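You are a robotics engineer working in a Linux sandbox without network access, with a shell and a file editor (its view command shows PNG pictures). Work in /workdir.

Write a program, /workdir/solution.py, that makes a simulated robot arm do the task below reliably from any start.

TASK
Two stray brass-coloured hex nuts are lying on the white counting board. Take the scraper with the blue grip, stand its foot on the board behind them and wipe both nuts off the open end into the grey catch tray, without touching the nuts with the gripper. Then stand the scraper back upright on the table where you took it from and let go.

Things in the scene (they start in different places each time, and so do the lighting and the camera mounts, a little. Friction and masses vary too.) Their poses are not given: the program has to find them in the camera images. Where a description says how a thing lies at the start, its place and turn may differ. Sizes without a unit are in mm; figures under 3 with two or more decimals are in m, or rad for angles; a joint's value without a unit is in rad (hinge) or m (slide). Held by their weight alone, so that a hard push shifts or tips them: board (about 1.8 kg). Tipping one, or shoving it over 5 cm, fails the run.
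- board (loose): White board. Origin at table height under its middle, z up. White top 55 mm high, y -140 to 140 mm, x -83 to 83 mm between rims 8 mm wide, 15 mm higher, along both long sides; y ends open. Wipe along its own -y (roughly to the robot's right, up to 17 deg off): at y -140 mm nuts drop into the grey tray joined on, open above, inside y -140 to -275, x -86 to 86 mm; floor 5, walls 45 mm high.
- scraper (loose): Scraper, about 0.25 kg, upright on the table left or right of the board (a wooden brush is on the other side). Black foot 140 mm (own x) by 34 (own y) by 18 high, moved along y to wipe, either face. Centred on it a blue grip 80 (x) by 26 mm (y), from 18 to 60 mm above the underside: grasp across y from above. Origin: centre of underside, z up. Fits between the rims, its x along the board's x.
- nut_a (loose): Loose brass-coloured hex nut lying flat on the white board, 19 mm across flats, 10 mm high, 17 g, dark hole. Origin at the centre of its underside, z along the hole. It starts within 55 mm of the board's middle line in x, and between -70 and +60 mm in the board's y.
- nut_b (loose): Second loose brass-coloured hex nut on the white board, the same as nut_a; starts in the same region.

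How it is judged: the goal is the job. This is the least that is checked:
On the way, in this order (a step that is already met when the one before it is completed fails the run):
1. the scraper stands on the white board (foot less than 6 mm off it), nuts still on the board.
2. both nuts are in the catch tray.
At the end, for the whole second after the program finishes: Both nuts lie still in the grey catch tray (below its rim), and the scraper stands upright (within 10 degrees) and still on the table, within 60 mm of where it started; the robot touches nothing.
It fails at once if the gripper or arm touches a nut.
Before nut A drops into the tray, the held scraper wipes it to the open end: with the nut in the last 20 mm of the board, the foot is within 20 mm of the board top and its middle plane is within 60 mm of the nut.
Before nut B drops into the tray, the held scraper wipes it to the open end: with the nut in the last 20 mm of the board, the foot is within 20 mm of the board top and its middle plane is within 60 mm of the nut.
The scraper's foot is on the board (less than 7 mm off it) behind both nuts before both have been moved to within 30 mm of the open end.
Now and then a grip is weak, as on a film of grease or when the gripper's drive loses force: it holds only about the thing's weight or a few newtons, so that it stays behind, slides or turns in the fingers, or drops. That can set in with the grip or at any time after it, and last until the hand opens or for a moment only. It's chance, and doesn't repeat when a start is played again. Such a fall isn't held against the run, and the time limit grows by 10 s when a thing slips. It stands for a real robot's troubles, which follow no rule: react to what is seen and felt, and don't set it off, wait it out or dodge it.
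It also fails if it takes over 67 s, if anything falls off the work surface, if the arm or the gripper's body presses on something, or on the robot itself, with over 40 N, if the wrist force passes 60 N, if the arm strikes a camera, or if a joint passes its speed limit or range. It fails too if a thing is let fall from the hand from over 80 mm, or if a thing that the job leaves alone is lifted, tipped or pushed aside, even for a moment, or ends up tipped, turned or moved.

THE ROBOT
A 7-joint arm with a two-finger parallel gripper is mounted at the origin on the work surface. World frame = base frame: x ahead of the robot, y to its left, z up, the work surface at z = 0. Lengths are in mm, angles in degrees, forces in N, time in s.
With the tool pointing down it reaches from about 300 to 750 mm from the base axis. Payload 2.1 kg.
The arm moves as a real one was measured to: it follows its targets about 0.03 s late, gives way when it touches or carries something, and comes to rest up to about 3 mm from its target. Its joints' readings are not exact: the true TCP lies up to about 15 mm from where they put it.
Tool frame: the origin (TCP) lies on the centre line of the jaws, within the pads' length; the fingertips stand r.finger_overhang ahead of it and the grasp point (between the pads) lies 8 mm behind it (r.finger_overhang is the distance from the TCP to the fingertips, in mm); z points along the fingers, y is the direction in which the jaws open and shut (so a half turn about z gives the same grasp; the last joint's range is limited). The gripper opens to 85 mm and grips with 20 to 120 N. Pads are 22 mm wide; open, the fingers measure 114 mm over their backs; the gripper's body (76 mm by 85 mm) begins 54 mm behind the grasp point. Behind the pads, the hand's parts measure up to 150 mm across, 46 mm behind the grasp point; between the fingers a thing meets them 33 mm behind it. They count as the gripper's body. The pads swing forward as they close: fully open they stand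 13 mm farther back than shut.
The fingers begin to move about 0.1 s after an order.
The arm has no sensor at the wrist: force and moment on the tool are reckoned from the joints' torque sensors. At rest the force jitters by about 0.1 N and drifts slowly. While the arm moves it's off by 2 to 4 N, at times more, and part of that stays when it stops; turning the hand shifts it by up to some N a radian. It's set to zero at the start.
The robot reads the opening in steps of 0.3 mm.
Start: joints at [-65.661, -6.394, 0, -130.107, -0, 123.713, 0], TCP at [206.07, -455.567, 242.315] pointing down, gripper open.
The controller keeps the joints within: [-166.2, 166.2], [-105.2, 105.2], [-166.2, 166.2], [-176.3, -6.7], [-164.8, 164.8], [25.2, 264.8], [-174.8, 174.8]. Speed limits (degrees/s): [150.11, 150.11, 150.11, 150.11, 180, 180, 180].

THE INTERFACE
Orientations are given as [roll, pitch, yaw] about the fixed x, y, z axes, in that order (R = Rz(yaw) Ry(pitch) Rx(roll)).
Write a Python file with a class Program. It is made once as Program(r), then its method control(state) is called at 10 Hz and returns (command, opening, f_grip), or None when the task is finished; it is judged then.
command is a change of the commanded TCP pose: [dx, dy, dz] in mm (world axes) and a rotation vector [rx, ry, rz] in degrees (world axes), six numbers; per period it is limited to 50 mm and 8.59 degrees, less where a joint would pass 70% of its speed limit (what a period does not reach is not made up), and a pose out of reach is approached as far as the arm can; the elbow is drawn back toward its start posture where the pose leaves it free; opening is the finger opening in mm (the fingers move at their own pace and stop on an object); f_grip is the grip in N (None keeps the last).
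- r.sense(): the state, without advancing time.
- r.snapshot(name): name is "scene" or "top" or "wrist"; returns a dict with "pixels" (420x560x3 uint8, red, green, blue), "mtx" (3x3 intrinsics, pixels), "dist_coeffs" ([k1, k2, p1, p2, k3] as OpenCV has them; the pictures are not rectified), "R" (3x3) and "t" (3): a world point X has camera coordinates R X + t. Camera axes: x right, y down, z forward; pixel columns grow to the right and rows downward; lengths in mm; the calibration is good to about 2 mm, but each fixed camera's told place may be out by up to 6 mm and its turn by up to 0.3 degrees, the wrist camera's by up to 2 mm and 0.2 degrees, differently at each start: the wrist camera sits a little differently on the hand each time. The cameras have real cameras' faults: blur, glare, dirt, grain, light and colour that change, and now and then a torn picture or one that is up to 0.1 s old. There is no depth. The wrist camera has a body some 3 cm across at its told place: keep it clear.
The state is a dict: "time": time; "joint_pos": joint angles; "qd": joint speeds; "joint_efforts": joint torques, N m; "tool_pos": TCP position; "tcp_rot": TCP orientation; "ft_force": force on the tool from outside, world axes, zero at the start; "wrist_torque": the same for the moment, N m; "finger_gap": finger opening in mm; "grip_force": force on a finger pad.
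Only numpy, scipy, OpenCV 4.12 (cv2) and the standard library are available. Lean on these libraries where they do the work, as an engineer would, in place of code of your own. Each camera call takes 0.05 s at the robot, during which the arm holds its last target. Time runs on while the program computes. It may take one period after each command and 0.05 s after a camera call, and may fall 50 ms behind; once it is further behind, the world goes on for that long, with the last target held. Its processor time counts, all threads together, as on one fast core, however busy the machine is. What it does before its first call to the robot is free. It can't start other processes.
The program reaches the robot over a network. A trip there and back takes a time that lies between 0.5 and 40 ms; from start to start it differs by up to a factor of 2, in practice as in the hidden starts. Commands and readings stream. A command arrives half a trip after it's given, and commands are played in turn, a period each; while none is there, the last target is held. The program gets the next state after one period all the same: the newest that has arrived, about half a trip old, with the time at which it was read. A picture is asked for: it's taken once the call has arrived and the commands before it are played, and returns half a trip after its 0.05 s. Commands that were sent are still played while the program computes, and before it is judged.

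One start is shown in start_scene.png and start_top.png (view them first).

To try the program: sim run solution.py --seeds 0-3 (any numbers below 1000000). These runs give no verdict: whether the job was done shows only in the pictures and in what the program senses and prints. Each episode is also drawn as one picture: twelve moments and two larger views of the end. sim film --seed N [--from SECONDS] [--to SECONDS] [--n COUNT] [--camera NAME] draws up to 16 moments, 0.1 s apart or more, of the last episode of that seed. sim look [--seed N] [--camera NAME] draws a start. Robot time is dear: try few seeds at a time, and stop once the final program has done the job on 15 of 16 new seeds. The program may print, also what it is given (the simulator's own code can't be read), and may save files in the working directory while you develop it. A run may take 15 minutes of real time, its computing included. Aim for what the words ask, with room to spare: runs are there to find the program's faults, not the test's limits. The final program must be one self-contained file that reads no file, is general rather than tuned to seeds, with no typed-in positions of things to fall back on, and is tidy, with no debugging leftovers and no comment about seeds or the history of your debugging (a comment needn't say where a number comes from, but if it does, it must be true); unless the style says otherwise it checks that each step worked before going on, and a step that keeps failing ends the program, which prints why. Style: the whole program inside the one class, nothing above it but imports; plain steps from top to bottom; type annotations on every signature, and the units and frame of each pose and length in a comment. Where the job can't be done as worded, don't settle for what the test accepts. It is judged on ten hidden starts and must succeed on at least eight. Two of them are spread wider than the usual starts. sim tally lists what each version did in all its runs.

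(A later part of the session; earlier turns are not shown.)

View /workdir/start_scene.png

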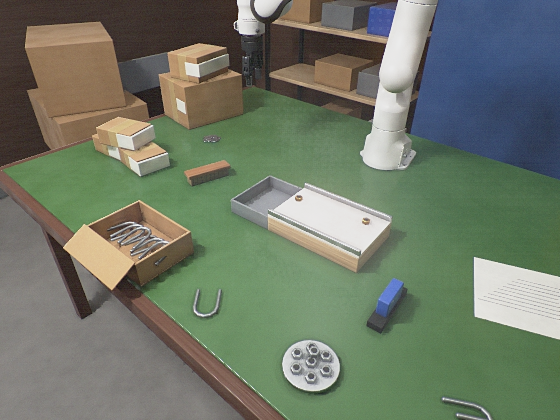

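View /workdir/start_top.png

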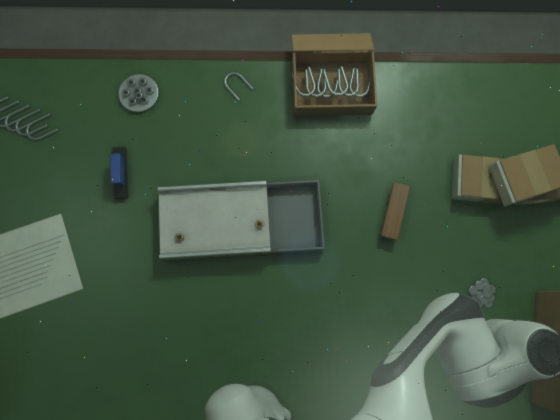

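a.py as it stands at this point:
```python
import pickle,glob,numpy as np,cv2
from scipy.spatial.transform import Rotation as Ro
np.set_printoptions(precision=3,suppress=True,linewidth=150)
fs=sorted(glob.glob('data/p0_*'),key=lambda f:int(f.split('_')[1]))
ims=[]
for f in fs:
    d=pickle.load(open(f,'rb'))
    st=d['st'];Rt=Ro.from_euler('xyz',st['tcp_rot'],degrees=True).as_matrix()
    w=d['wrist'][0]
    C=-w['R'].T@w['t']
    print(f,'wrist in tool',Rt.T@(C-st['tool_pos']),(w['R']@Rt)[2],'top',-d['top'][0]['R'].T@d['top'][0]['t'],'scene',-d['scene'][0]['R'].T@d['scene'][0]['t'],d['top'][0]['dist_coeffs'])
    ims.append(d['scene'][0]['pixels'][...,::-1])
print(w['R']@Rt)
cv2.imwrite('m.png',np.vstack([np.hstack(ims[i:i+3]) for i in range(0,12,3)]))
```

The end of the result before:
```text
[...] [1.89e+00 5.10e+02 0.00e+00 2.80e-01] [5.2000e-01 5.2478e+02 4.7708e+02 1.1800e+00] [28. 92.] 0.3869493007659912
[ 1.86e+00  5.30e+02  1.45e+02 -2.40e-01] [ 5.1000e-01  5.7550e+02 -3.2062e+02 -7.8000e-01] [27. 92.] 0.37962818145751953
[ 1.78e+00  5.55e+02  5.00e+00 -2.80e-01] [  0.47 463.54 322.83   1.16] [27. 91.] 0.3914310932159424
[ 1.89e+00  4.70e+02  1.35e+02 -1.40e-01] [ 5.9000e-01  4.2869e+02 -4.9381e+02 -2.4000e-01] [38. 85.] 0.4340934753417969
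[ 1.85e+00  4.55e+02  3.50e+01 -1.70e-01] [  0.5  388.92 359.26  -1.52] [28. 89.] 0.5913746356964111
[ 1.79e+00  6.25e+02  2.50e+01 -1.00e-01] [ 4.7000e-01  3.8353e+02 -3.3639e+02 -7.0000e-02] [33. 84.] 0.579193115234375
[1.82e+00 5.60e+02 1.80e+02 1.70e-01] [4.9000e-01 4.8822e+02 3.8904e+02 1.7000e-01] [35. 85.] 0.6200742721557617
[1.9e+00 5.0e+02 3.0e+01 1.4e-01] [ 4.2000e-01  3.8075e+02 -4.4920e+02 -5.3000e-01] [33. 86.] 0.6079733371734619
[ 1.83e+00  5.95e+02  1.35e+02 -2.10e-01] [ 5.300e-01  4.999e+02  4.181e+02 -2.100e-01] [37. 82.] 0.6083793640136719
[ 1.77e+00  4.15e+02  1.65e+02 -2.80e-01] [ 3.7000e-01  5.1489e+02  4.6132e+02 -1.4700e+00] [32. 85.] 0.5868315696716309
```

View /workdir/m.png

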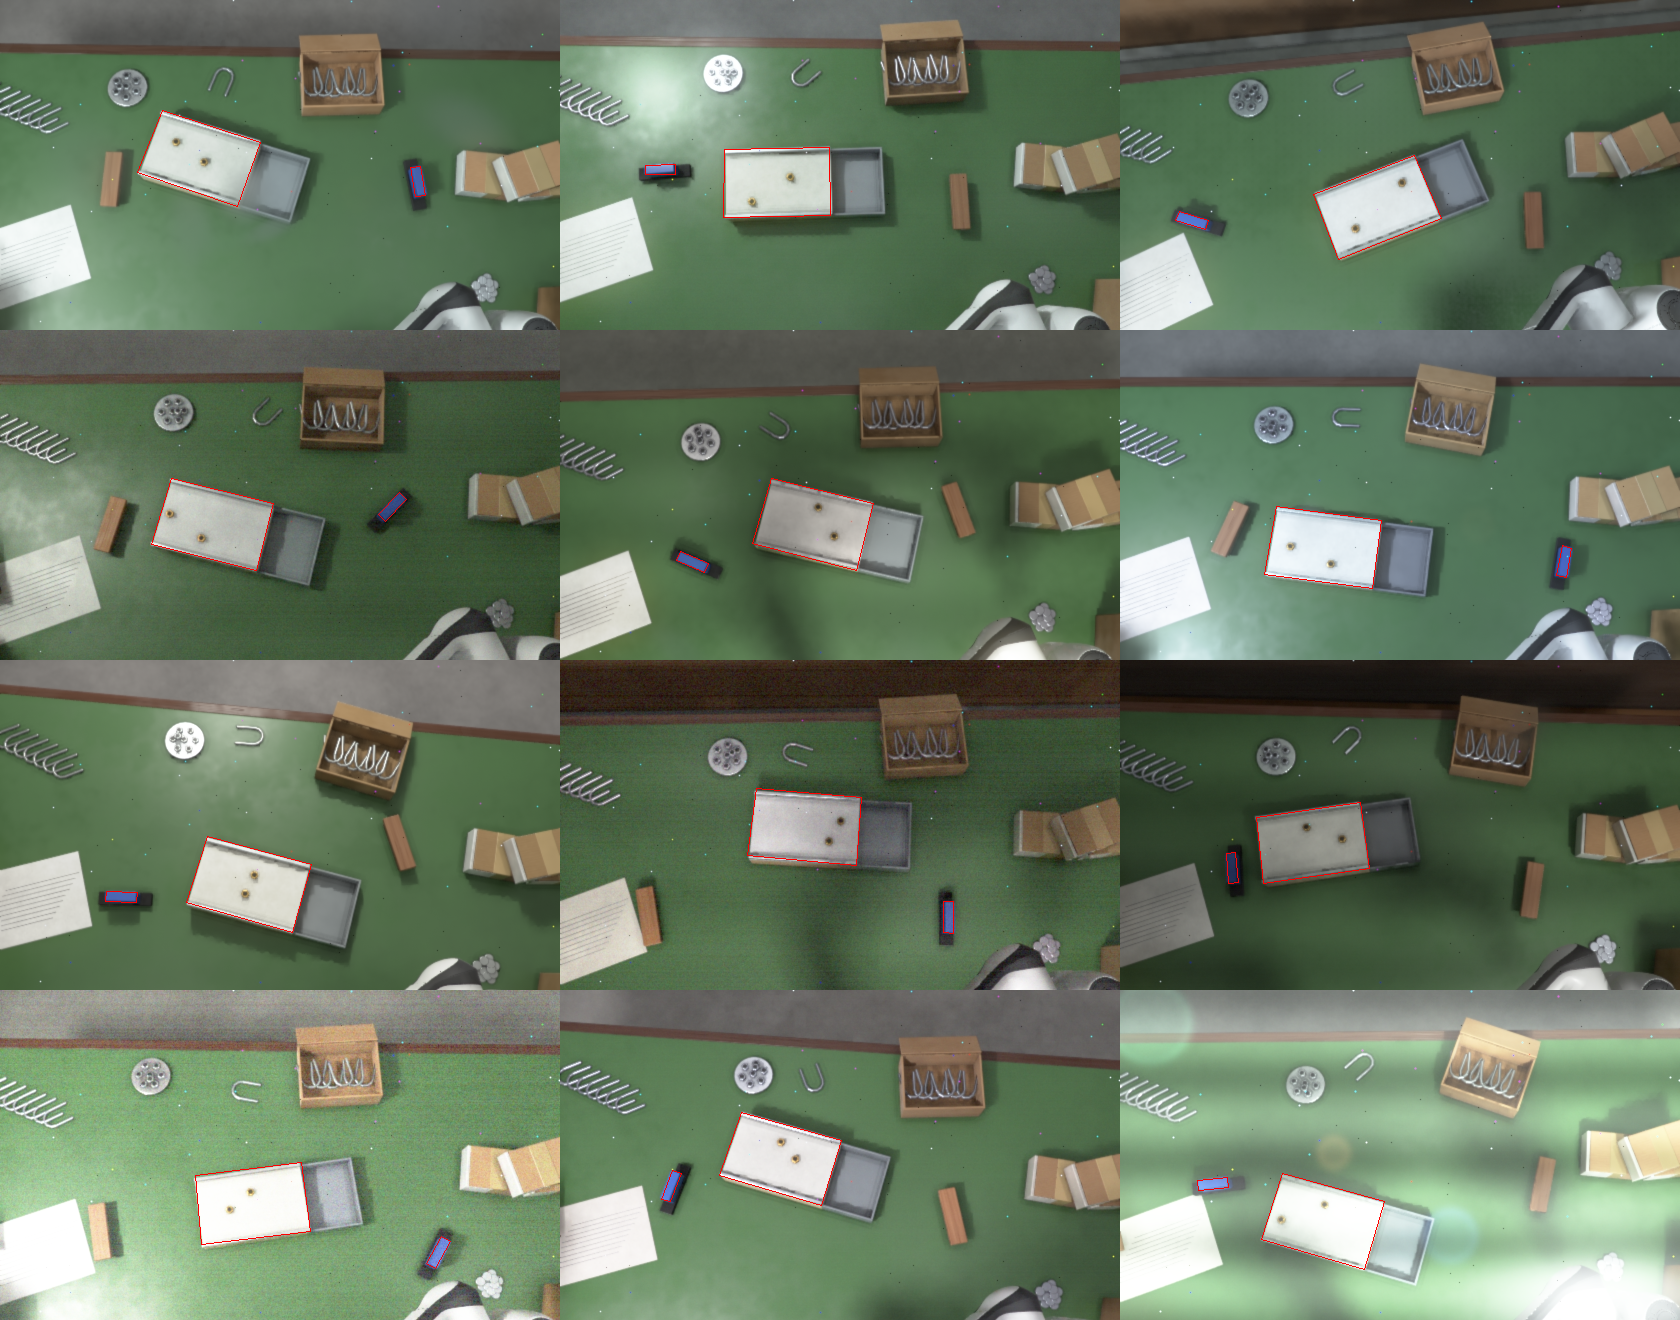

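```bash
cd /workdir; (sed '/^if __name__/,$d' coarse.py; cat <<'E'
import pickle,os
class Program:
    def __init__(s,r):
        s.r=r; s.g=s.run(); s.log=[]; s.d={}
    def control(s,st):
        s.st=st; s.log.append(st)
        c=next(s.g,None)
        return None if c is None else (c,85,None)
    def move(s,p,yaw):
        R=Ro.from_euler('xyz',[np.pi,0,yaw])
        dp=np.array(p)-s.p; dr=(R*s.R.inv()).as_rotvec(degrees=True)
        n=int(max(np.linalg.norm(dp)/26,np.linalg.norm(dr)/5,4))+1
        u=(1-np.cos(np.linspace(0,np.pi,n+1)))/2
        for k in np.diff(u): yield np.r_[dp*k,dr*k]
        s.p=np.array(p);s.R=R
        for i in range(5):
            yield np.zeros(6)
            print(round(s.st['time'],2),(s.st['tool_pos']-p).round(1),(Ro.from_euler('xyz',s.st['tcp_rot'],degrees=True)*R.inv()).as_rotvec(degrees=True).round(2),s.st['ft_force'].round(1))
    def run(s):
        s.p=s.st['tool_pos'].copy();s.R=Ro.from_euler('xyz',s.st['tcp_rot'],degrees=True)
        v=s.r.snapshot('top');b=board(v);c=scraper(v)
        s.d.update(top=v,b=b,c=c)
        yield np.zeros(6)
        yield from s.move(Ro.from_euler('z',b[3]).apply([36,-25,230])+[b[1],b[2],0],b[3])
        s.d['wb']=[s.r.snapshot('wrist') for _ in range(2)]
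        yield from s.move([c[1],c[2],160],c[3])
        s.d['ws']=[s.r.snapshot('wrist') for _ in range(2)]
        yield from s.move([c[1],c[2],105],c[3])
        s.d['ws2']=[s.r.snapshot('wrist') for _ in range(2)]
        s.d['log']=s.log
        pickle.dump(s.d,open(f'/workdir/data/p1_{b[1]:.0f}_{b[2]:.0f}.pkl','wb'))
E
) > probe1.py; sim run probe1.py --seeds 0,1,2,8,9,11 | cut -c1-150
python3 -c "
import glob,pickle,cv2,numpy as np
rows=[]
for f in sorted(glob.glob('data/p1_*')):
    d=pickle.load(open(f,'rb'));rows.append(np.hstack([d[k][0]['pixels'][...,::-1] for k in ['wb','ws','ws2']]))
cv2.imwrite('m.png',np.vstack(rows[:3]));cv2.imwrite('m2.png',np.vstack(rows[3:]))"
```

View /workdir/m.png

View /workdir/m2.png

```text
seed 0: ran (9.29 s, 0.34 s of it while the program computed)
  peaks (forces smoothed over 0.04 s; joint_speed as a share of its limit): {'wrist_N': 2.06, 'joint_speed': 0.31}
  printed:
    3.5 [ 0.4 -0.6 -0.6] [-0.12 -0.16 -0.11] [-8.2  0.  -0.1]
    3.6 [ 0.5 -1.1 -1.2] [-0.07 -0.07 -0.13] [-7.4 -0.7 -1.4]
    3.7 [ 0.4 -1.4 -1.2] [-0.08 -0.03 -0.12] [-6.7 -0.9 -1.8]
    3.8 [ 0.3 -1.  -0.7] [-0.1  -0.04 -0.12] [-6.5 -1.4 -1.5]
    3.9 [ 0.2 -0.9 -0.7] [-0.11 -0.02 -0.12] [-6.2 -1.6 -1.3]
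    6.33 [-0.2 -1.8 -0.3] [-0.22 -0.09 -0.1 ] [-7.1 -0.9 -1. ]
    6.42 [ 0.2 -1.2 -0.3] [-0.22 -0.09 -0.04] [-7.  -1.9 -0.5]
    6.53 [ 0.2 -1.2 -0.3] [-0.22 -0.09 -0.04] [-6.7 -2.2 -0.5]
    6.62 [ 0.2 -1.2 -0.3] [-0.22 -0.09 -0.04] [-6.9 -1.8 -0.4]
    6.72 [ 0.2 -1.2 -0.3] [-0.22 -0.09 -0.04] [-6.5 -1.4 -0.6]
    7.45 [ 0.6 -1.3 -2.5] [-0.17 -0.07 -0.03] [-6.3 -4.1 -2.4]
    7.55 [ 0.9 -1.5  0.6] [-0.24 -0.16 -0.03] [-6.3 -0.9 -0.7]
    7.65 [ 0.4 -1.1  0.5] [-0.18 -0.07 -0.03] [-5.5 -1.6 -1.6]
    7.75 [ 0.2 -0.9  0.2] [-0.15 -0.04 -0.03] [-5.5 -1.2 -2.1]
    7.85 [ 0.2 -0.9  0.2] [-0.15 -0.04 -0.03] [-5.3 -1.3 -1.7]
seed 1: ran (8.45 s, 0.42 s of it while the program computed)
  peaks (forces smoothed over 0.04 s; joint_speed as a share of its limit): {'wrist_N': 2.07, 'joint_speed': 0.27}
  printed:
    2.88 [ 0.4 -0.2 -0.2] [ 0.05 -0.19 -0.15] [ 1.   6.3 -0.1]
    2.98 [ 0.4 -1.3 -0.4] [ 0.01 -0.17 -0.16] [-0.2  6.1  0.2]
    3.08 [ 0.3 -1.1 -0.5] [-0.03 -0.16 -0.12] [0.1 6.6 0.8]
    3.17 [ 0.3 -0.8 -0.6] [-0.06 -0.14 -0.08] [0.7 6.9 0.2]
    3.27 [ 0.4 -1.1 -0.6] [-0.1  -0.14 -0.11] [1.1 6.6 0.1]
    5.5 [ 0.5 -0.4 -0.6] [ 0.06 -0.19 -0.11] [-2.1  6.4  0.6]
    5.6 [ 1.3 -1.5 -0.9] [ 0.04 -0.1  -0.13] [-3.2  8.   0.3]
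    5.7 [ 1.1 -1.6 -0.8] [ 0.01 -0.07 -0.12] [-3.   7.5  0.7]
    5.8 [ 0.5 -1.1 -0.5] [-0.03 -0.07 -0.11] [-1.8  6.7  0.7]
    5.9 [ 0.5 -1.1 -0.5] [-0.05 -0.06 -0.11] [-2.4  7.5  0.4]
    6.62 [ 1.3 -1.  -2.3] [ 0.07 -0.14 -0.11] [-0.4  7.6  1. ]
    6.72 [ 1.3 -0.6  0.7] [ 0.13 -0.22 -0.11] [-1.2  7.9 -0.1]
    6.83 [ 0.9 -1.   0.4] [ 0.04 -0.14 -0.11] [-1.   9.3 -0.4]
    6.92 [ 0.8 -1.4 -0.3] [-0.02 -0.09 -0.12] [ 0.3  9.3 -0.4]
    7.03 [ 0.6 -1.4 -0.7] [-0.04 -0.05 -0.11] [0.8 8.7 0.5]
seed 2: ran (8.42 s, 0.27 s of it while the program computed)
  peaks (forces smoothed over 0.04 s; joint_speed as a share of its limit): {'wrist_N': 2.07, 'joint_speed': 0.22}
  printed:
    3.12 [ 0.2 -0.3 -0.3] [ 0.09 -0.12 -0.04] [-0.4 -1.1 -0.4]
    3.23 [ 0.3 -1.2 -0.7] [-0.01 -0.1  -0.11] [ 0.1 -0.5  0.6]
    3.33 [ 0.4 -1.3 -1. ] [-0.11 -0.1  -0.11] [ 0.6 -0.6  1.2]
    3.42 [ 0.6 -1.  -1. ] [-0.13 -0.1  -0.11] [ 1.6 -0.6  0.8]
    3.52 [ 0.6 -1.1 -1. ] [-0.13 -0.1  -0.12] [ 1.4 -1.2  1. ]
    5.45 [-0.3 -1.9 -0.6] [-0.21 -0.05 -0.09] [-1.3  1.3  0.2]
    5.55 [ 0.2 -1.1 -0.6] [-0.19 -0.06 -0.01] [-1.2  0.3  0.4]
    5.65 [ 0.3 -1.  -0.6] [-0.18 -0.06 -0.01] [-1.2  0.5  0.6]
    5.75 [ 0.3 -1.  -0.6] [-0.18 -0.06 -0.01] [-1.2  0.2  0.7]
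    5.85 [ 0.3 -1.  -0.6] [-0.17 -0.07 -0.01] [-1.1  0.1  1.1]
    6.58 [ 0.5 -1.  -2.5] [-0.12 -0.05 -0.  ] [-0.6 -0.1 -0.5]
    6.68 [ 0.8 -1.   0.4] [-0.14 -0.16 -0.01] [ 0.5 -0.5 -0.9]
    6.78 [ 0.3 -0.7  0.4] [-0.06 -0.09 -0.01] [ 2.  -1.  -1.4]
    6.88 [ 0.1 -0.5  0.2] [-0.02 -0.07 -0.01] [ 1.9 -0.3 -0.4]
    6.98 [ 0.1 -0.5  0.2] [-0.01 -0.08 -0.01] [ 1.4 -0.3 -0.2]
seed 8: ran (8.12 s, 0.28 s of it while the program computed)
  peaks (forces smoothed over 0.04 s; joint_speed as a share of its limit): {'wrist_N': 2.21, 'joint_speed': 0.25}
  printed:
    3.43 [ 0.5 -0.9 -0.4] [-0.09 -0.19 -0.11] [ 4.2  0.9 -0.1]
    3.53 [ 0.7 -1.4 -1. ] [-0.09 -0.12 -0.12] [ 5.6  1.4 -0.3]
    3.63 [ 0.7 -1.3 -1.2] [-0.08 -0.09 -0.12] [ 5.6  1.1 -0.8]
    3.73 [ 0.6 -1.1 -0.9] [-0.1  -0.11 -0.11] [ 7.   1.6 -0.6]
    3.83 [ 0.6 -1.1 -0.7] [-0.1  -0.11 -0.11] [ 6.7  1.6 -0.8]
    5.17 [-1.  -0.4 -0.5] [-0.11 -0.04 -0.01] [6.8 1.8 0.7]
    5.27 [ 1.  -2.2 -0.6] [-0.13 -0.06 -0.15] [6.2 0.9 0.4]
    5.37 [ 0.8 -1.9 -0.9] [-0.1  -0.01 -0.12] [ 5.7  1.  -0.9]
    5.47 [ 0.1 -0.9 -0.8] [-0.12 -0.03 -0.1 ] [6.3 2.  1.4]
    5.57 [ 0.2 -1.  -0.5] [-0.13 -0.04 -0.11] [ 6.6  3.  -0.1]
    6.29 [ 0.7 -1.  -2.5] [ 0.04 -0.04 -0.06] [5.6 2.4 0.1]
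    6.39 [ 1.  -0.6  0.4] [ 0.04 -0.22 -0.1 ] [ 6.   2.2 -0.4]
    6.49 [ 0.6 -0.9  0.3] [-0.03 -0.14 -0.11] [ 7.5  0.3 -0.9]
    6.59 [ 0.6 -1.4 -0.1] [-0.07 -0.1  -0.11] [ 6.3  0.2 -0.9]
    6.69 [ 0.4 -1.4 -0.4] [-0.08 -0.06 -0.11] [ 6.1  1.1 -0.9]
seed 9: ran (8.37 s, 0.32 s of it while the program computed)
  peaks (forces smoothed over 0.04 s; joint_speed as a share of its limit): {'wrist_N': 2.03, 'joint_speed': 0.21}
  printed:
    2.88 [ 0.3 -0.2 -0.2] [ 0.1  -0.18 -0.06] [-1.4  2.9 -2.1]
    2.98 [ 0.2 -1.  -0.3] [ 0.09 -0.17 -0.14] [-1.9  2.9 -1.3]
    3.08 [ 0.2 -0.7 -0.3] [ 0.08 -0.16 -0.11] [-2.   2.7 -1.3]
    3.17 [ 0.2 -0.4 -0.4] [ 0.06 -0.16 -0.08] [-1.   3.5 -2.2]
    3.27 [ 0.2 -0.7 -0.4] [ 0.05 -0.15 -0.1 ] [-1.6  3.5 -2.6]
    5.41 [-0.7 -1.7 -0.3] [-0.25  0.02 -0.09] [ 0.6  1.5 -1.4]
    5.51 [ 0.6 -0.5 -0.4] [-0.18 -0.04  0.05] [-1.  -0.5 -2.5]
    5.61 [ 0.6 -0.5 -0.5] [-0.12 -0.09  0.  ] [-1.7  1.1 -1.4]
    5.71 [ 0.2 -0.8 -0.6] [-0.07 -0.14 -0.07] [-0.   0.6 -2. ]
    5.81 [ 0.4 -0.7 -0.7] [-0.06 -0.15 -0.  ] [-0.4  0.2 -2. ]
    6.53 [ 0.2 -1.2 -2.4] [-0.2   0.06 -0.02] [-1.2  0.9 -1. ]
    6.63 [ 0.6 -1.4  0.4] [-0.23 -0.1  -0.04] [-0.2  1.6 -0.9]
    6.73 [ 0.4 -0.8  0.4] [-0.11 -0.09 -0.05] [-1.   0.9 -2.7]
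    6.83 [ 0.5 -0.5  0.2] [-0.05 -0.12 -0.04] [-0.9  0.6 -2.3]
    6.93 [ 0.4 -0.5  0.2] [-0.04 -0.12 -0.01] [-0.6  0.  -2. ]
seed 11: ran (8.16 s, 0.42 s of it while the program computed)
  peaks (forces smoothed over 0.04 s; joint_speed as a share of its limit): {'wrist_N': 2.06, 'joint_speed': 0.7}
  printed:
    3.18 [-0.4 -0.6  0.2] [ 0.03  0.02 -0.02] [ 0.3 -1.4 -0.1]
    3.28 [-0.2 -1.3  0.7] [ 0.05 -0.01 -0.03] [ 0.5 -1.9 -0.3]
    3.38 [-0.4 -0.9  0.7] [ 0.05  0.01 -0.02] [ 0.5 -0.6 -0.8]
    3.48 [-0.6 -0.7  0.6] [ 0.03  0.04 -0.02] [ 1.8  0.  -0. ]
    3.58 [-0.5 -0.9  0.6] [ 0.04  0.04 -0.03] [ 1.7 -0.9  0.4]
    5.21 [ 0.3 -0.2 -0.7] [ 0.05 -0.07  0.01] [-1.1 -2.1  0.5]
    5.31 [ 1.2 -1.3 -0.3] [ 0.06 -0.04 -0.  ] [-1.4  0.1  0.6]
    5.41 [ 1.1 -1.5 -0.4] [0.04 0.01 0.01] [-1.5 -0.6  1. ]
    5.51 [ 0.5 -1.  -0.5] [-0.02  0.03  0.02] [-1.1 -0.9  0.3]
    5.61 [ 0.3 -1.  -0.4] [-0.05  0.04  0.02] [-0.9 -1.4  0.8]
    6.33 [ 0.8 -1.2 -2.1] [ 0.05 -0.04  0.02] [-0.4 -1.1 -0.3]
    6.43 [ 0.8 -0.8  0.8] [ 0.11 -0.11  0.02] [0.4 0.5 1.7]
    6.53 [ 0.5 -1.3  0.5] [ 0.02 -0.04  0.01] [-0.6 -0.   1.1]
    6.63 [ 0.4 -1.6 -0.1] [-0.04  0.01  0.01] [-1.   1.6  1.4]
    6.73 [ 0.2 -1.7 -0.4] [-0.06  0.05  0.01] [-0.7  0.7 -0. ]
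seed 0 drawn, picture: /workdir/pics/film_18_0.png
seed 1 drawn, picture: /workdir/pics/film_18_1.png
seed 2 drawn, picture: /workdir/pics/film_18_2.png
seed 8 drawn, picture: /workdir/pics/film_18_8.png
seed 9 drawn, picture: /workdir/pics/film_18_9.png
seed 11 drawn, picture: /workdir/pics/film_18_11.png
6 run
```

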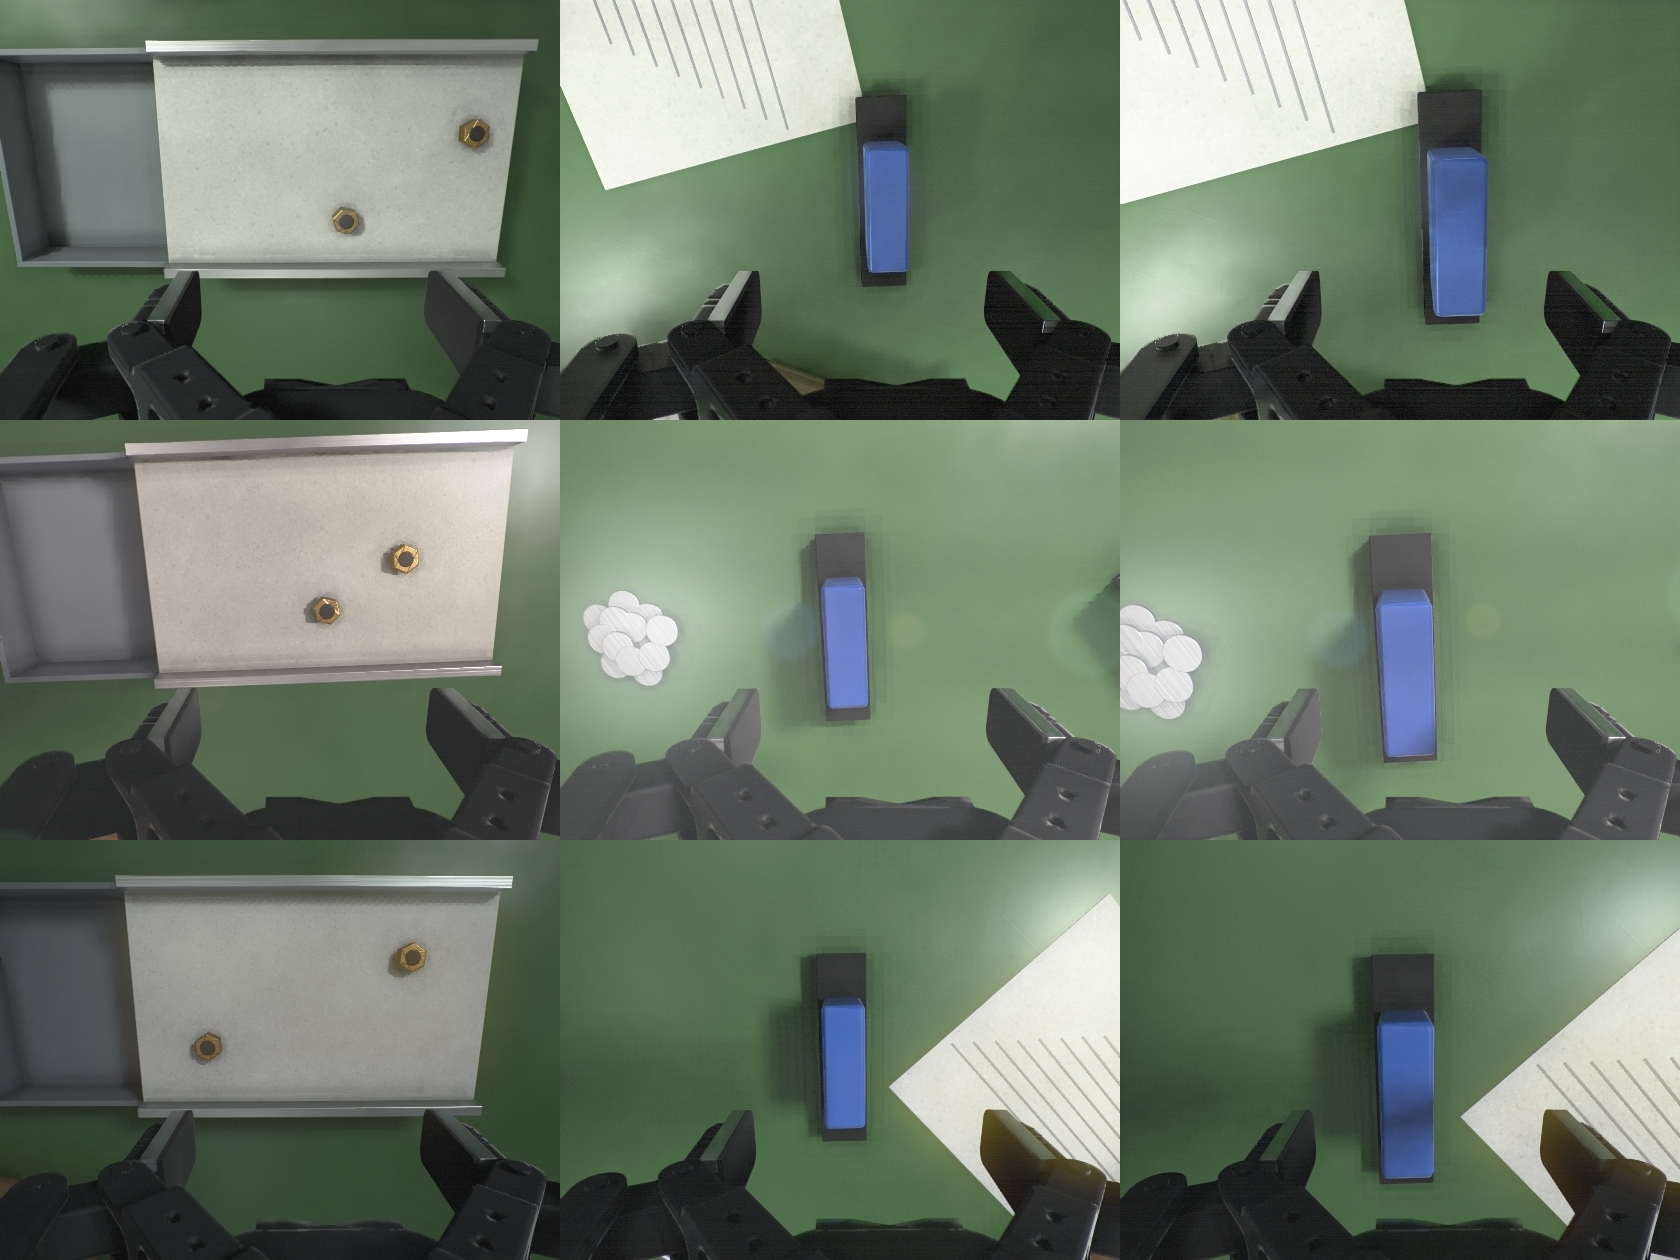

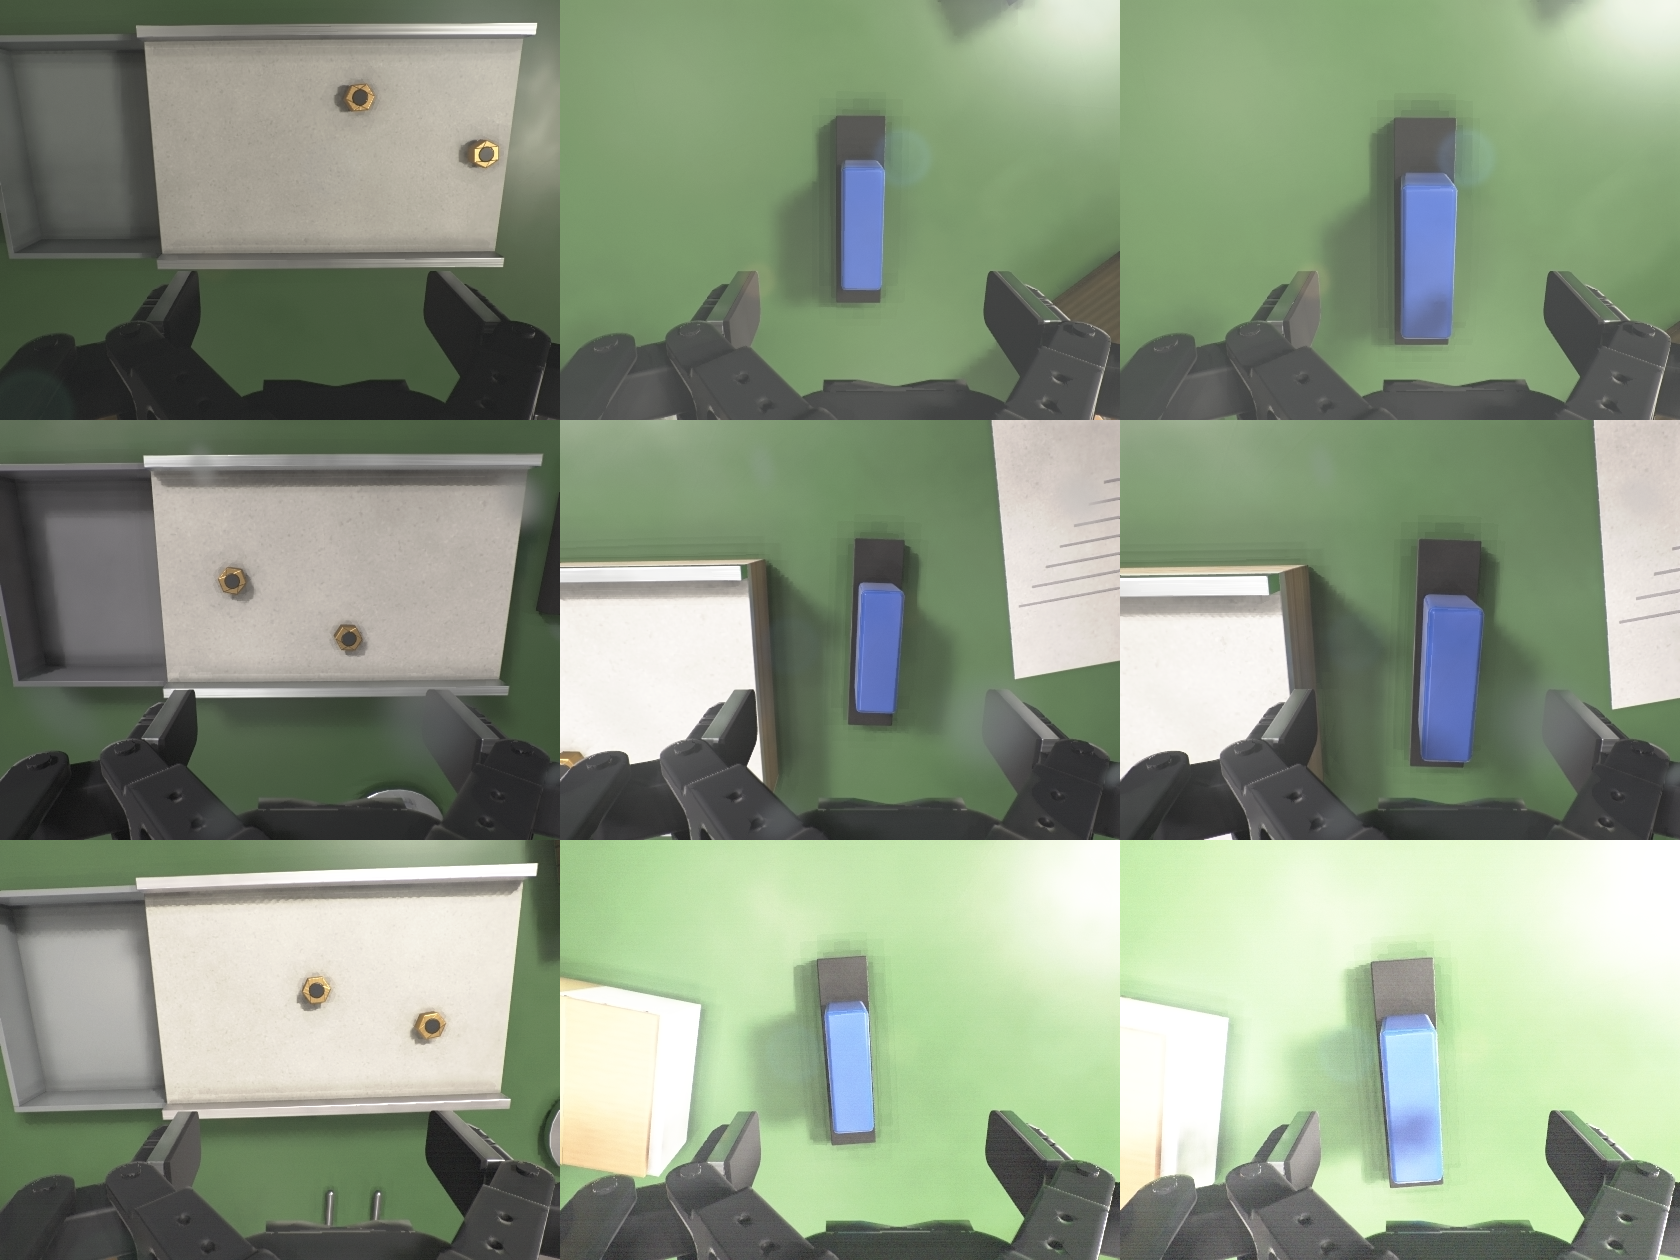

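```bash
cd /workdir; cat > solution.py <<'E'
"""Wipe two nuts off the counting board into its tray with the scraper."""
from __future__ import annotations

from itertools import product
from typing import Any, Callable, Generator, Optional

import cv2
import numpy as np
from scipy.ndimage import gaussian_filter1d, map_coordinates
from scipy.optimize import least_squares
from scipy.spatial.transform import Rotation


class Program:
    Steps = Generator[tuple, None, Any]

    # Board frame, mm.
    TOP_Z = 55.0
    END_Y = 140.0
    INNER_X = 83.0
    OUTER_X = 91.0
    RIM_Z = 70.0
    TRAY_X = 86.0
    TRAY_END_Y = -275.0
    TRAY_Z = 5.0
    NUT_RADIUS = 11.0
    NUT_HEIGHT = 10.0

    # Scraper frame, mm: corners of the foot and of the grip, whose top edges are bevelled.
    FOOT = np.array(list(product((-70, 70), (-17, 17), (0, 18))), float)
    GRIP = np.array(list(product((-40, 40), (-13, 13), (18, 58)))
                    + list(product((-38, 38), (-11, 11), (60,))), float)

    #VISION
    # ---------------------------------------------------------------- vision

    def _find_board(self, view: dict) -> tuple[np.ndarray, float]:
        """Rough board pose (world) from the top camera, and its match score, 1 at best."""
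        cell = 5.0  # mm
        xs, ys = np.arange(150, 950, cell), np.arange(-650, 650, cell)  # world, mm
        light = self._log_colours(view)
        neutral = self._plan(view, light @ [0.5, -1.0, 0.5], np.eye(4), xs, ys, self.TOP_Z)
        bright = self._plan(view, light.mean(axis=2), np.eye(4), xs, ys, self.TOP_Z)
        gx, gy = np.meshgrid(np.arange(-42, 43) * cell, np.arange(-66, 67) * cell)
        best = (-1.0, np.eye(4))
        for yaw in np.radians(np.arange(-32, 33, 2)):
            x = gx * np.cos(yaw) + gy * np.sin(yaw)  # board frame, mm
            y = gy * np.cos(yaw) - gx * np.sin(yaw)
            score = 0.0
            for image, end in ((neutral, self.TRAY_END_Y), (bright, -self.END_Y)):
                depth = np.minimum(self.OUTER_X - abs(x), np.minimum(y - end, self.END_Y - y))
                shape = np.clip(depth / cell + 0.5, 0, 1).astype(np.float32)
                match = cv2.matchTemplate(image, shape, cv2.TM_CCOEFF_NORMED,
                                          mask=(depth > -25).astype(np.float32))
                score = score + np.nan_to_num(match, posinf=0, neginf=0) / 2
            _, peak, _, (col, row) = cv2.minMaxLoc(score)
            if peak > best[0]:
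                best = (peak, self._pose([xs[col + 42], ys[row + 66], 0], yaw=np.degrees(yaw)))
        return best[1], best[0]

    def _find_grip(self, view: dict, near: np.ndarray, reach: np.ndarray,
                   height: float) -> Optional[np.ndarray]:
        """Centre and heading (world pose) of the bluest patch, taken to lie at z = height.

        It is sought within reach = (x, y) of the point near (world, mm).
        """
        cell = 3.0  # mm
        xs = near[0] + np.arange(-reach[0], reach[0], cell)
        ys = near[1] + np.arange(-reach[1], reach[1], cell)
        light = self._log_colours(view)
        blue = self._plan(view, light[..., 2] - light[..., :2].max(axis=2), np.eye(4), xs, ys, height)
        _, peak, _, (col, row) = cv2.minMaxLoc(cv2.blur(blue, (7, 7)))
        _, labels = cv2.connectedComponents((blue > 0.55 * peak).astype(np.uint8))
        rows, cols = np.nonzero(labels == labels[row, col])
        if peak < 0.12 or not 600 < rows.size * cell ** 2 < 12000:
            return None
        points = np.column_stack([xs[cols], ys[rows]])
        axis = np.linalg.eigh(np.cov(points.T))[1][:, 1]
        return self._pose([*points.mean(axis=0), height], yaw=np.degrees(np.arctan2(axis[1], axis[0])))

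    def _find_nuts(self, view: dict, in_tray: bool) -> np.ndarray:
        """Centres (x, y; board frame, mm) of up to two nuts on the board or in the tray."""
        if in_tray:
            half, low, high, z = self.TRAY_X, self.TRAY_END_Y, -self.END_Y, self.TRAY_Z
        else:
            half, low, high, z = self.INNER_X, -self.END_Y, self.END_Y, self.TOP_Z
        xs, ys = np.arange(-half, half), np.arange(low, high)
        brass = self._plan(view, self._log_colours(view) @ [1.0, -0.3, -0.7], self.board,
                           xs, ys, z + 0.8 * self.NUT_HEIGHT)
        brass -= np.median(brass)
        radius = np.hypot(*np.mgrid[-17:18, -17:18])  # mm
        ring = ((radius > 5) & (radius < self.NUT_RADIUS)).astype(np.float32)
        halo = ((radius > 13) & (radius < 17)).astype(np.float32)
        score = cv2.filter2D(brass, -1, ring / ring.sum() - halo / halo.sum(), borderType=cv2.BORDER_CONSTANT)
        nuts = []
        for _ in range(2):
            _, peak, _, (col, row) = cv2.minMaxLoc(score)
            self.peaks.append(round(peak, 2))  #DBG
            if peak > 0.15:
                nuts.append([xs[col], ys[row]])
            cv2.circle(score, (col, row), 16, 0, -1)
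        return np.array(nuts).reshape(-1, 2)

    def _board_outline(self, view: dict, pose: np.ndarray) -> list[tuple]:
        """Edges of the board as (points, inner point, colour weights); board frame, mm."""
        edges = []
        for side in (-1, 1):
            rim = np.linspace([side * self.OUTER_X, -130, self.RIM_Z], [side * self.OUTER_X, 130, self.RIM_Z], 30)
            end = np.linspace([-72, side * self.END_Y, self.TOP_Z], [72, side * self.END_Y, self.TOP_Z], 24)
            edges.append((rim, [0, 0, self.TOP_Z], [0.6, -1.0, 0.6]))
            edges.append((end, [0, 0, self.TOP_Z], [0.2, 0.0, 0.2]))
        return edges

    def _scraper_outline(self, view: dict, pose: np.ndarray) -> list[tuple]:
        """Silhouette of grip and foot as (points, inner point, colour weights); scraper frame, mm."""
        edges = []
        for part, other, colour in ((self.GRIP, None, [-0.4, -0.6, 1.0]), (self.FOOT, self.GRIP, [0.0, -0.7, 0.0])):
            order = cv2.convexHull(self._project(view, pose, part).astype(np.float32), returnPoints=False).ravel()
            for a, b in zip(part[order], part[np.roll(order, 1)]):
                points = np.linspace(a, b, int(np.linalg.norm(b - a) / 3) + 2)[1:-1]
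                if other is not None and len(points):
                    cover = cv2.convexHull(self._project(view, pose, other).astype(np.float32))
                    points = points[[cv2.pointPolygonTest(cover, tuple(pixel), True) < -3
                                     for pixel in self._project(view, pose, points)]]
                if len(points) > 2:
                    edges.append((points, part.mean(axis=0), colour))
        return edges

    def _fit(self, view: dict, guess: np.ndarray, outline: Callable, spread: tuple,
             searches: tuple = (30, 14, 6, 4)) -> tuple[np.ndarray, float]:
        """Pose (world) that lays an outline on the picture's edges, and the share of it that fits.

        spread: how far the guess may be out along (mm) and about (degrees) its own axes.
        searches: how far to look for the edges in each round, pixels.
        """
        image = cv2.GaussianBlur(cv2.medianBlur(view["pixels"], 3).astype(np.float32), (0, 0), 0.8)
        change, share = np.zeros(6), 0.0

        def moved(by: np.ndarray) -> np.ndarray:
            return guess @ self._rigid(by[:3], Rotation.from_rotvec(by[3:], degrees=True))

        def misses(by: np.ndarray) -> np.ndarray:
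            across = ((self._project(view, moved(by), points) - found) * normals).sum(axis=1)
            return np.concatenate([across, by / spread])

        for search in searches:
            pose = moved(change)
            matches = [self._match_edge(view, image, pose, edge, search) for edge in outline(view, pose)]
            if not matches:
                return guess, 0.0
            points, normals, found, clear = (np.concatenate(column) for column in zip(*matches))
            if clear.sum() < 20:
                return guess, 0.0
            points, normals, found = points[clear], normals[clear], found[clear]
            change = least_squares(misses, change, loss="cauchy", f_scale=max(1.0, search / 6),
                                   max_nfev=12, ftol=1e-3).x
            share = (abs(misses(change)[:-6]) < 1.5).sum() / clear.size
        return moved(change), share

    def _match_edge(self, view: dict, image: np.ndarray, pose: np.ndarray, edge: tuple, search: int) -> tuple:
        """An edge's points, its outward normals, the colour steps along them (pixels) and which are clear."""
        points, inner, colour = edge
        pixels = self._project(view, pose, points)
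        along = pixels[-1] - pixels[0]
        normal = np.array([along[1], -along[0]]) / (np.linalg.norm(along) + 1e-9)
        if normal @ (pixels[0] - self._project(view, pose, inner)[0]) < 0:
            normal = -normal
        offsets = np.arange(-search, search + 0.1, 0.5)
        probes = pixels[:, None] + offsets[None, :, None] * normal
        profile = map_coordinates(image @ np.float32(colour), [probes[..., 1], probes[..., 0]], order=1, mode="nearest")
        fall = -2 * gaussian_filter1d(profile, 1.5, axis=1, order=1, mode="nearest")  # grey levels per pixel
        found = pixels + offsets[fall.argmax(axis=1), None] * normal
        return points, np.tile(normal, (len(points), 1)), found, fall.max(axis=1) > 1.5

    def _plan(self, view: dict, image: np.ndarray, frame: np.ndarray, xs: np.ndarray, ys: np.ndarray,
              z: float) -> np.ndarray:
        """The image resampled on the grid xs, ys, z (mm in frame, a world pose); 0 where out of sight."""
        x, y = np.meshgrid(xs, ys)
        pixels = self._project(view, frame, np.column_stack([x.ravel(), y.ravel(), np.full(x.size, z)]))
        return cv2.remap(image.astype(np.float32), pixels.reshape(*x.shape, 2).astype(np.float32),
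                         None, cv2.INTER_LINEAR)

    @staticmethod
    def _project(view: dict, frame: np.ndarray, points: Any) -> np.ndarray:
        """Pixels of points (mm in frame, a world pose)."""
        world = np.reshape(points, (-1, 3)) @ frame[:3, :3].T + frame[:3, 3]
        rays = world @ view["R"].T + view["t"]
        rays /= np.maximum(rays[:, 2:], 1.0)
        rays[:, :2] = rays[:, :2].clip(-1.2, 1.2)  # the lens model folds back far outside the picture
        return cv2.projectPoints(rays, np.zeros(3), np.zeros(3), view["mtx"], view["dist_coeffs"])[0].reshape(-1, 2)

    @staticmethod
    def _log_colours(view: dict) -> np.ndarray:
        """Denoised log of red, green and blue: their differences hardly depend on the light."""
        return np.log(cv2.GaussianBlur(cv2.medianBlur(view["pixels"], 3).astype(np.float32), (0, 0), 0.8) + 12)

    # -------------------------------------------------------------- geometry

    @staticmethod
    def _rigid(position: Any, rotation: Rotation) -> np.ndarray:
        """4x4 pose from a position (mm) and a rotation."""
        pose = np.eye(4)
        pose[:3, :3], pose[:3, 3] = rotation.as_matrix(), position
        return pose

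    def _pose(self, position: Any, roll: float = 0.0, pitch: float = 0.0, yaw: float = 0.0) -> np.ndarray:
        """4x4 pose from a position (mm) and angles about the fixed axes (degrees)."""
        return self._rigid(position, Rotation.from_euler("xyz", [roll, pitch, yaw], degrees=True))
E
cat > t1.py <<'E'
import glob,pickle,cv2,numpy as np,time
from solution import Program
from scipy.spatial.transform import Rotation as Ro
np.set_printoptions(precision=2,suppress=True,linewidth=170)
p=Program.__new__(Program);p.peaks=[]
def s(T): return np.r_[T[:3,3],Ro.from_matrix(T[:3,:3]).as_euler('xyz',degrees=True)]
def draw(v,T,o):
    im=v['pixels'][...,::-1].copy()
    for e in o(v,T):
        for u in p._project(v,T,e[0]): cv2.circle(im,tuple(u.round().astype(int).tolist()),1,(0,0,255),-1)
    return im
rows=[]
if __name__=='__main__':
  for f in sorted(glob.glob('data/p1_*')):
    d=pickle.load(open(f,'rb'));row=[]
    B,q=p._find_board(d['top']);print(f,s(B),q)
    for v in d['wb']:
        t=time.time();T,q=p._fit(v,B,p._board_outline,(20,20,15,.3,.3,4));p.board=T;p.peaks=[]
        print('  board',s(T),round(q,2),p._find_nuts(v,False).ravel(),p._find_nuts(v,True).ravel(),p.peaks,round(time.time()-t,2))
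    row.append(draw(v,T,p._board_outline))
    G=p._find_grip(d['top'],[525,0],[325,650],52);print('  ',s(G))
    for k in['ws','ws2']:
      for v in d[k]:
        t=time.time();g=p._find_grip(v,G[:3,3],[120,120],55);g[2,3]=0
        T,q=p._fit(v,g,p._scraper_outline,(15,15,15,.5,.5,5),(14,8,4));print('  scr',s(T),round(q,2),round(time.time()-t,2))
      row.append(draw(v,T,p._scraper_outline))
    rows.append(np.hstack(row))
  cv2.imwrite('m.png',np.vstack(rows[3:]))
E
python3 t1.py
```

View /workdir/m.png

```text
data/p1_415_165.pkl [415. 165.   0.   0.   0. -16.] 0.8809919357299805
  board [430.65 168.11   3.24   0.32  -0.83 -15.69] 0.96 [-25. 105.  45.   8.] [] [0.31, 0.22, 0.05, 0.05] 0.1
  board [430.63 168.13   3.23   0.32  -0.81 -15.68] 0.96 [-25. 105.  44.   9.] [] [0.31, 0.22, 0.05, 0.05] 0.09
   [514.88 461.62  52.     0.     0.    95.7 ]
  scr [534.46 466.12   5.46  -1.57  -0.55  98.27] 0.91 0.07
  scr [534.47 466.02   5.11  -1.52  -0.58  98.32] 0.92 0.07
  scr [533.59 466.33   5.54  -1.74  -0.6   98.48] 0.79 0.07
  scr [533.62 466.26   5.51  -1.77  -0.81  98.49] 0.81 0.07
data/p1_500_30.pkl [500.  30.   0.   0.   0.   8.] 0.9461677074432373
  board [500.5   28.06   4.5   -0.38  -0.61  10.07] 1.0 [-4. 60. 34.  0.] [] [0.26, 0.22, 0.05, 0.05] 0.06
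  board [500.52  28.08   4.46  -0.4   -0.63  10.08] 1.0 [-4. 60. 34.  0.] [] [0.25, 0.22, 0.05, 0.05] 0.06
   [ 380.34 -449.07   52.      0.      0.    150.26]
  scr [ 383.69 -461.48    5.48    1.19    0.17  152.64] 0.87 0.07
  scr [ 383.8  -461.39    5.55    1.02    0.09  152.67] 0.87 0.07
  scr [ 383.92 -460.76    5.76    0.91    0.13  152.83] 0.81 0.07
  scr [ 383.91 -460.77    5.83    0.94    0.11  152.79] 0.77 0.05
data/p1_510_0.pkl [510.   0.   0.   0.   0.  16.] 0.9364942908287048
  board [525.93 -10.04   4.79  -0.37  -0.58  16.  ] 0.95 [-35.  74.  34. -81.] [] [0.32, 0.29, 0.07, 0.05] 0.11
  board [525.88 -10.03   4.83  -0.35  -0.54  16.03] 0.95 [-35.  74.  34. -81.] [] [0.32, 0.3, 0.07, 0.05] 0.1
   [524.99 477.36  52.     0.     0.    67.54]
  scr [537.5  479.17   6.06  -1.47  -0.15  68.4 ] 0.81 0.08
  scr [537.41 479.09   6.32  -1.43  -0.1   68.35] 0.8 0.08
  scr [536.49 479.23   6.74  -1.28  -0.04  68.44] 0.84 0.08
  scr [536.54 479.25   6.77  -1.34  -0.02  68.38] 0.81 0.08
data/p1_530_145.pkl [530. 145.   0.   0.   0. -14.] 0.9219536781311035
  board [536.65 146.08   4.12   0.04  -0.86 -13.63] 1.0 [-42.  19.   0. 117.] [] [0.28, 0.23, 0.04, 0.04] 0.1
  board [536.65 146.08   4.17   0.07  -0.87 -13.64] 1.0 [-42.  19.   0. 116.] [] [0.27, 0.18, 0.04, 0.04] 0.09
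   [ 575.28 -320.39   52.      0.      0.    134.82]
  scr [ 584.63 -326.98    4.95    0.41    0.6   135.21] 0.91 0.07
  scr [ 584.66 -327.04    4.93    0.4     0.72  135.13] 0.9 0.08
  scr [ 584.47 -326.16    5.62   -0.07    0.64  135.19] 0.85 0.09
  scr [ 584.46 -326.13    5.62   -0.09    0.49  135.16] 0.84 0.09
data/p1_560_180.pkl [565. 180.   0.   0.   0.   8.] 0.9038223028182983
  board [571.27 188.88   5.45  -0.12  -1.05  10.26] 0.95 [ -2. -81.  44.   9.] [] [0.23, 0.23, 0.03, 0.03] 0.1
  board [571.21 188.86   5.5   -0.17  -0.94  10.25] 0.95 [ -2. -81.  44.   9.] [] [0.23, 0.23, 0.03, 0.03] 0.09
   [ 488.69  389.33   52.      0.      0.   -170.85]
  scr [ 497.78  403.96    5.2    -1.07    0.41 -172.06] 0.79 0.08
  scr [ 497.79  404.01    5.     -1.15    0.55 -172.11] 0.77 0.07
  scr [ 496.79  404.15    5.9    -1.25    0.48 -172.02] 0.71 0.09
  scr [ 496.83  404.16    5.83   -1.24    0.43 -172.02] 0.72 0.09
data/p1_630_160.pkl [630. 160.   0.   0.   0. -18.] 0.8826689124107361
  board [640.9  161.22   6.52  -0.03  -0.93 -16.06] 0.98 [ 22.  74.  -8. -14.] [] [0.28, 0.25, 0.04, 0.04] 0.12
  board [640.97 161.19   6.57  -0.08  -1.05 -16.04] 0.98 [ 22.  74.  -8. -14.] [] [0.29, 0.25, 0.03, 0.03] 0.12
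   [ 574.53 -418.62   52.      0.      0.   -173.31]
  scr [ 585.99 -425.55    7.01    1.65   -0.23 -169.82] 0.96 0.09
  scr [ 585.93 -425.55    7.18    1.62   -0.22 -169.83] 0.96 0.08
  scr [ 585.66 -424.7     7.57    1.62   -0.36 -169.8 ] 0.9 0.09
  scr [ 585.7  -424.73    7.52    1.66   -0.29 -169.77] 0.91 0.08
```

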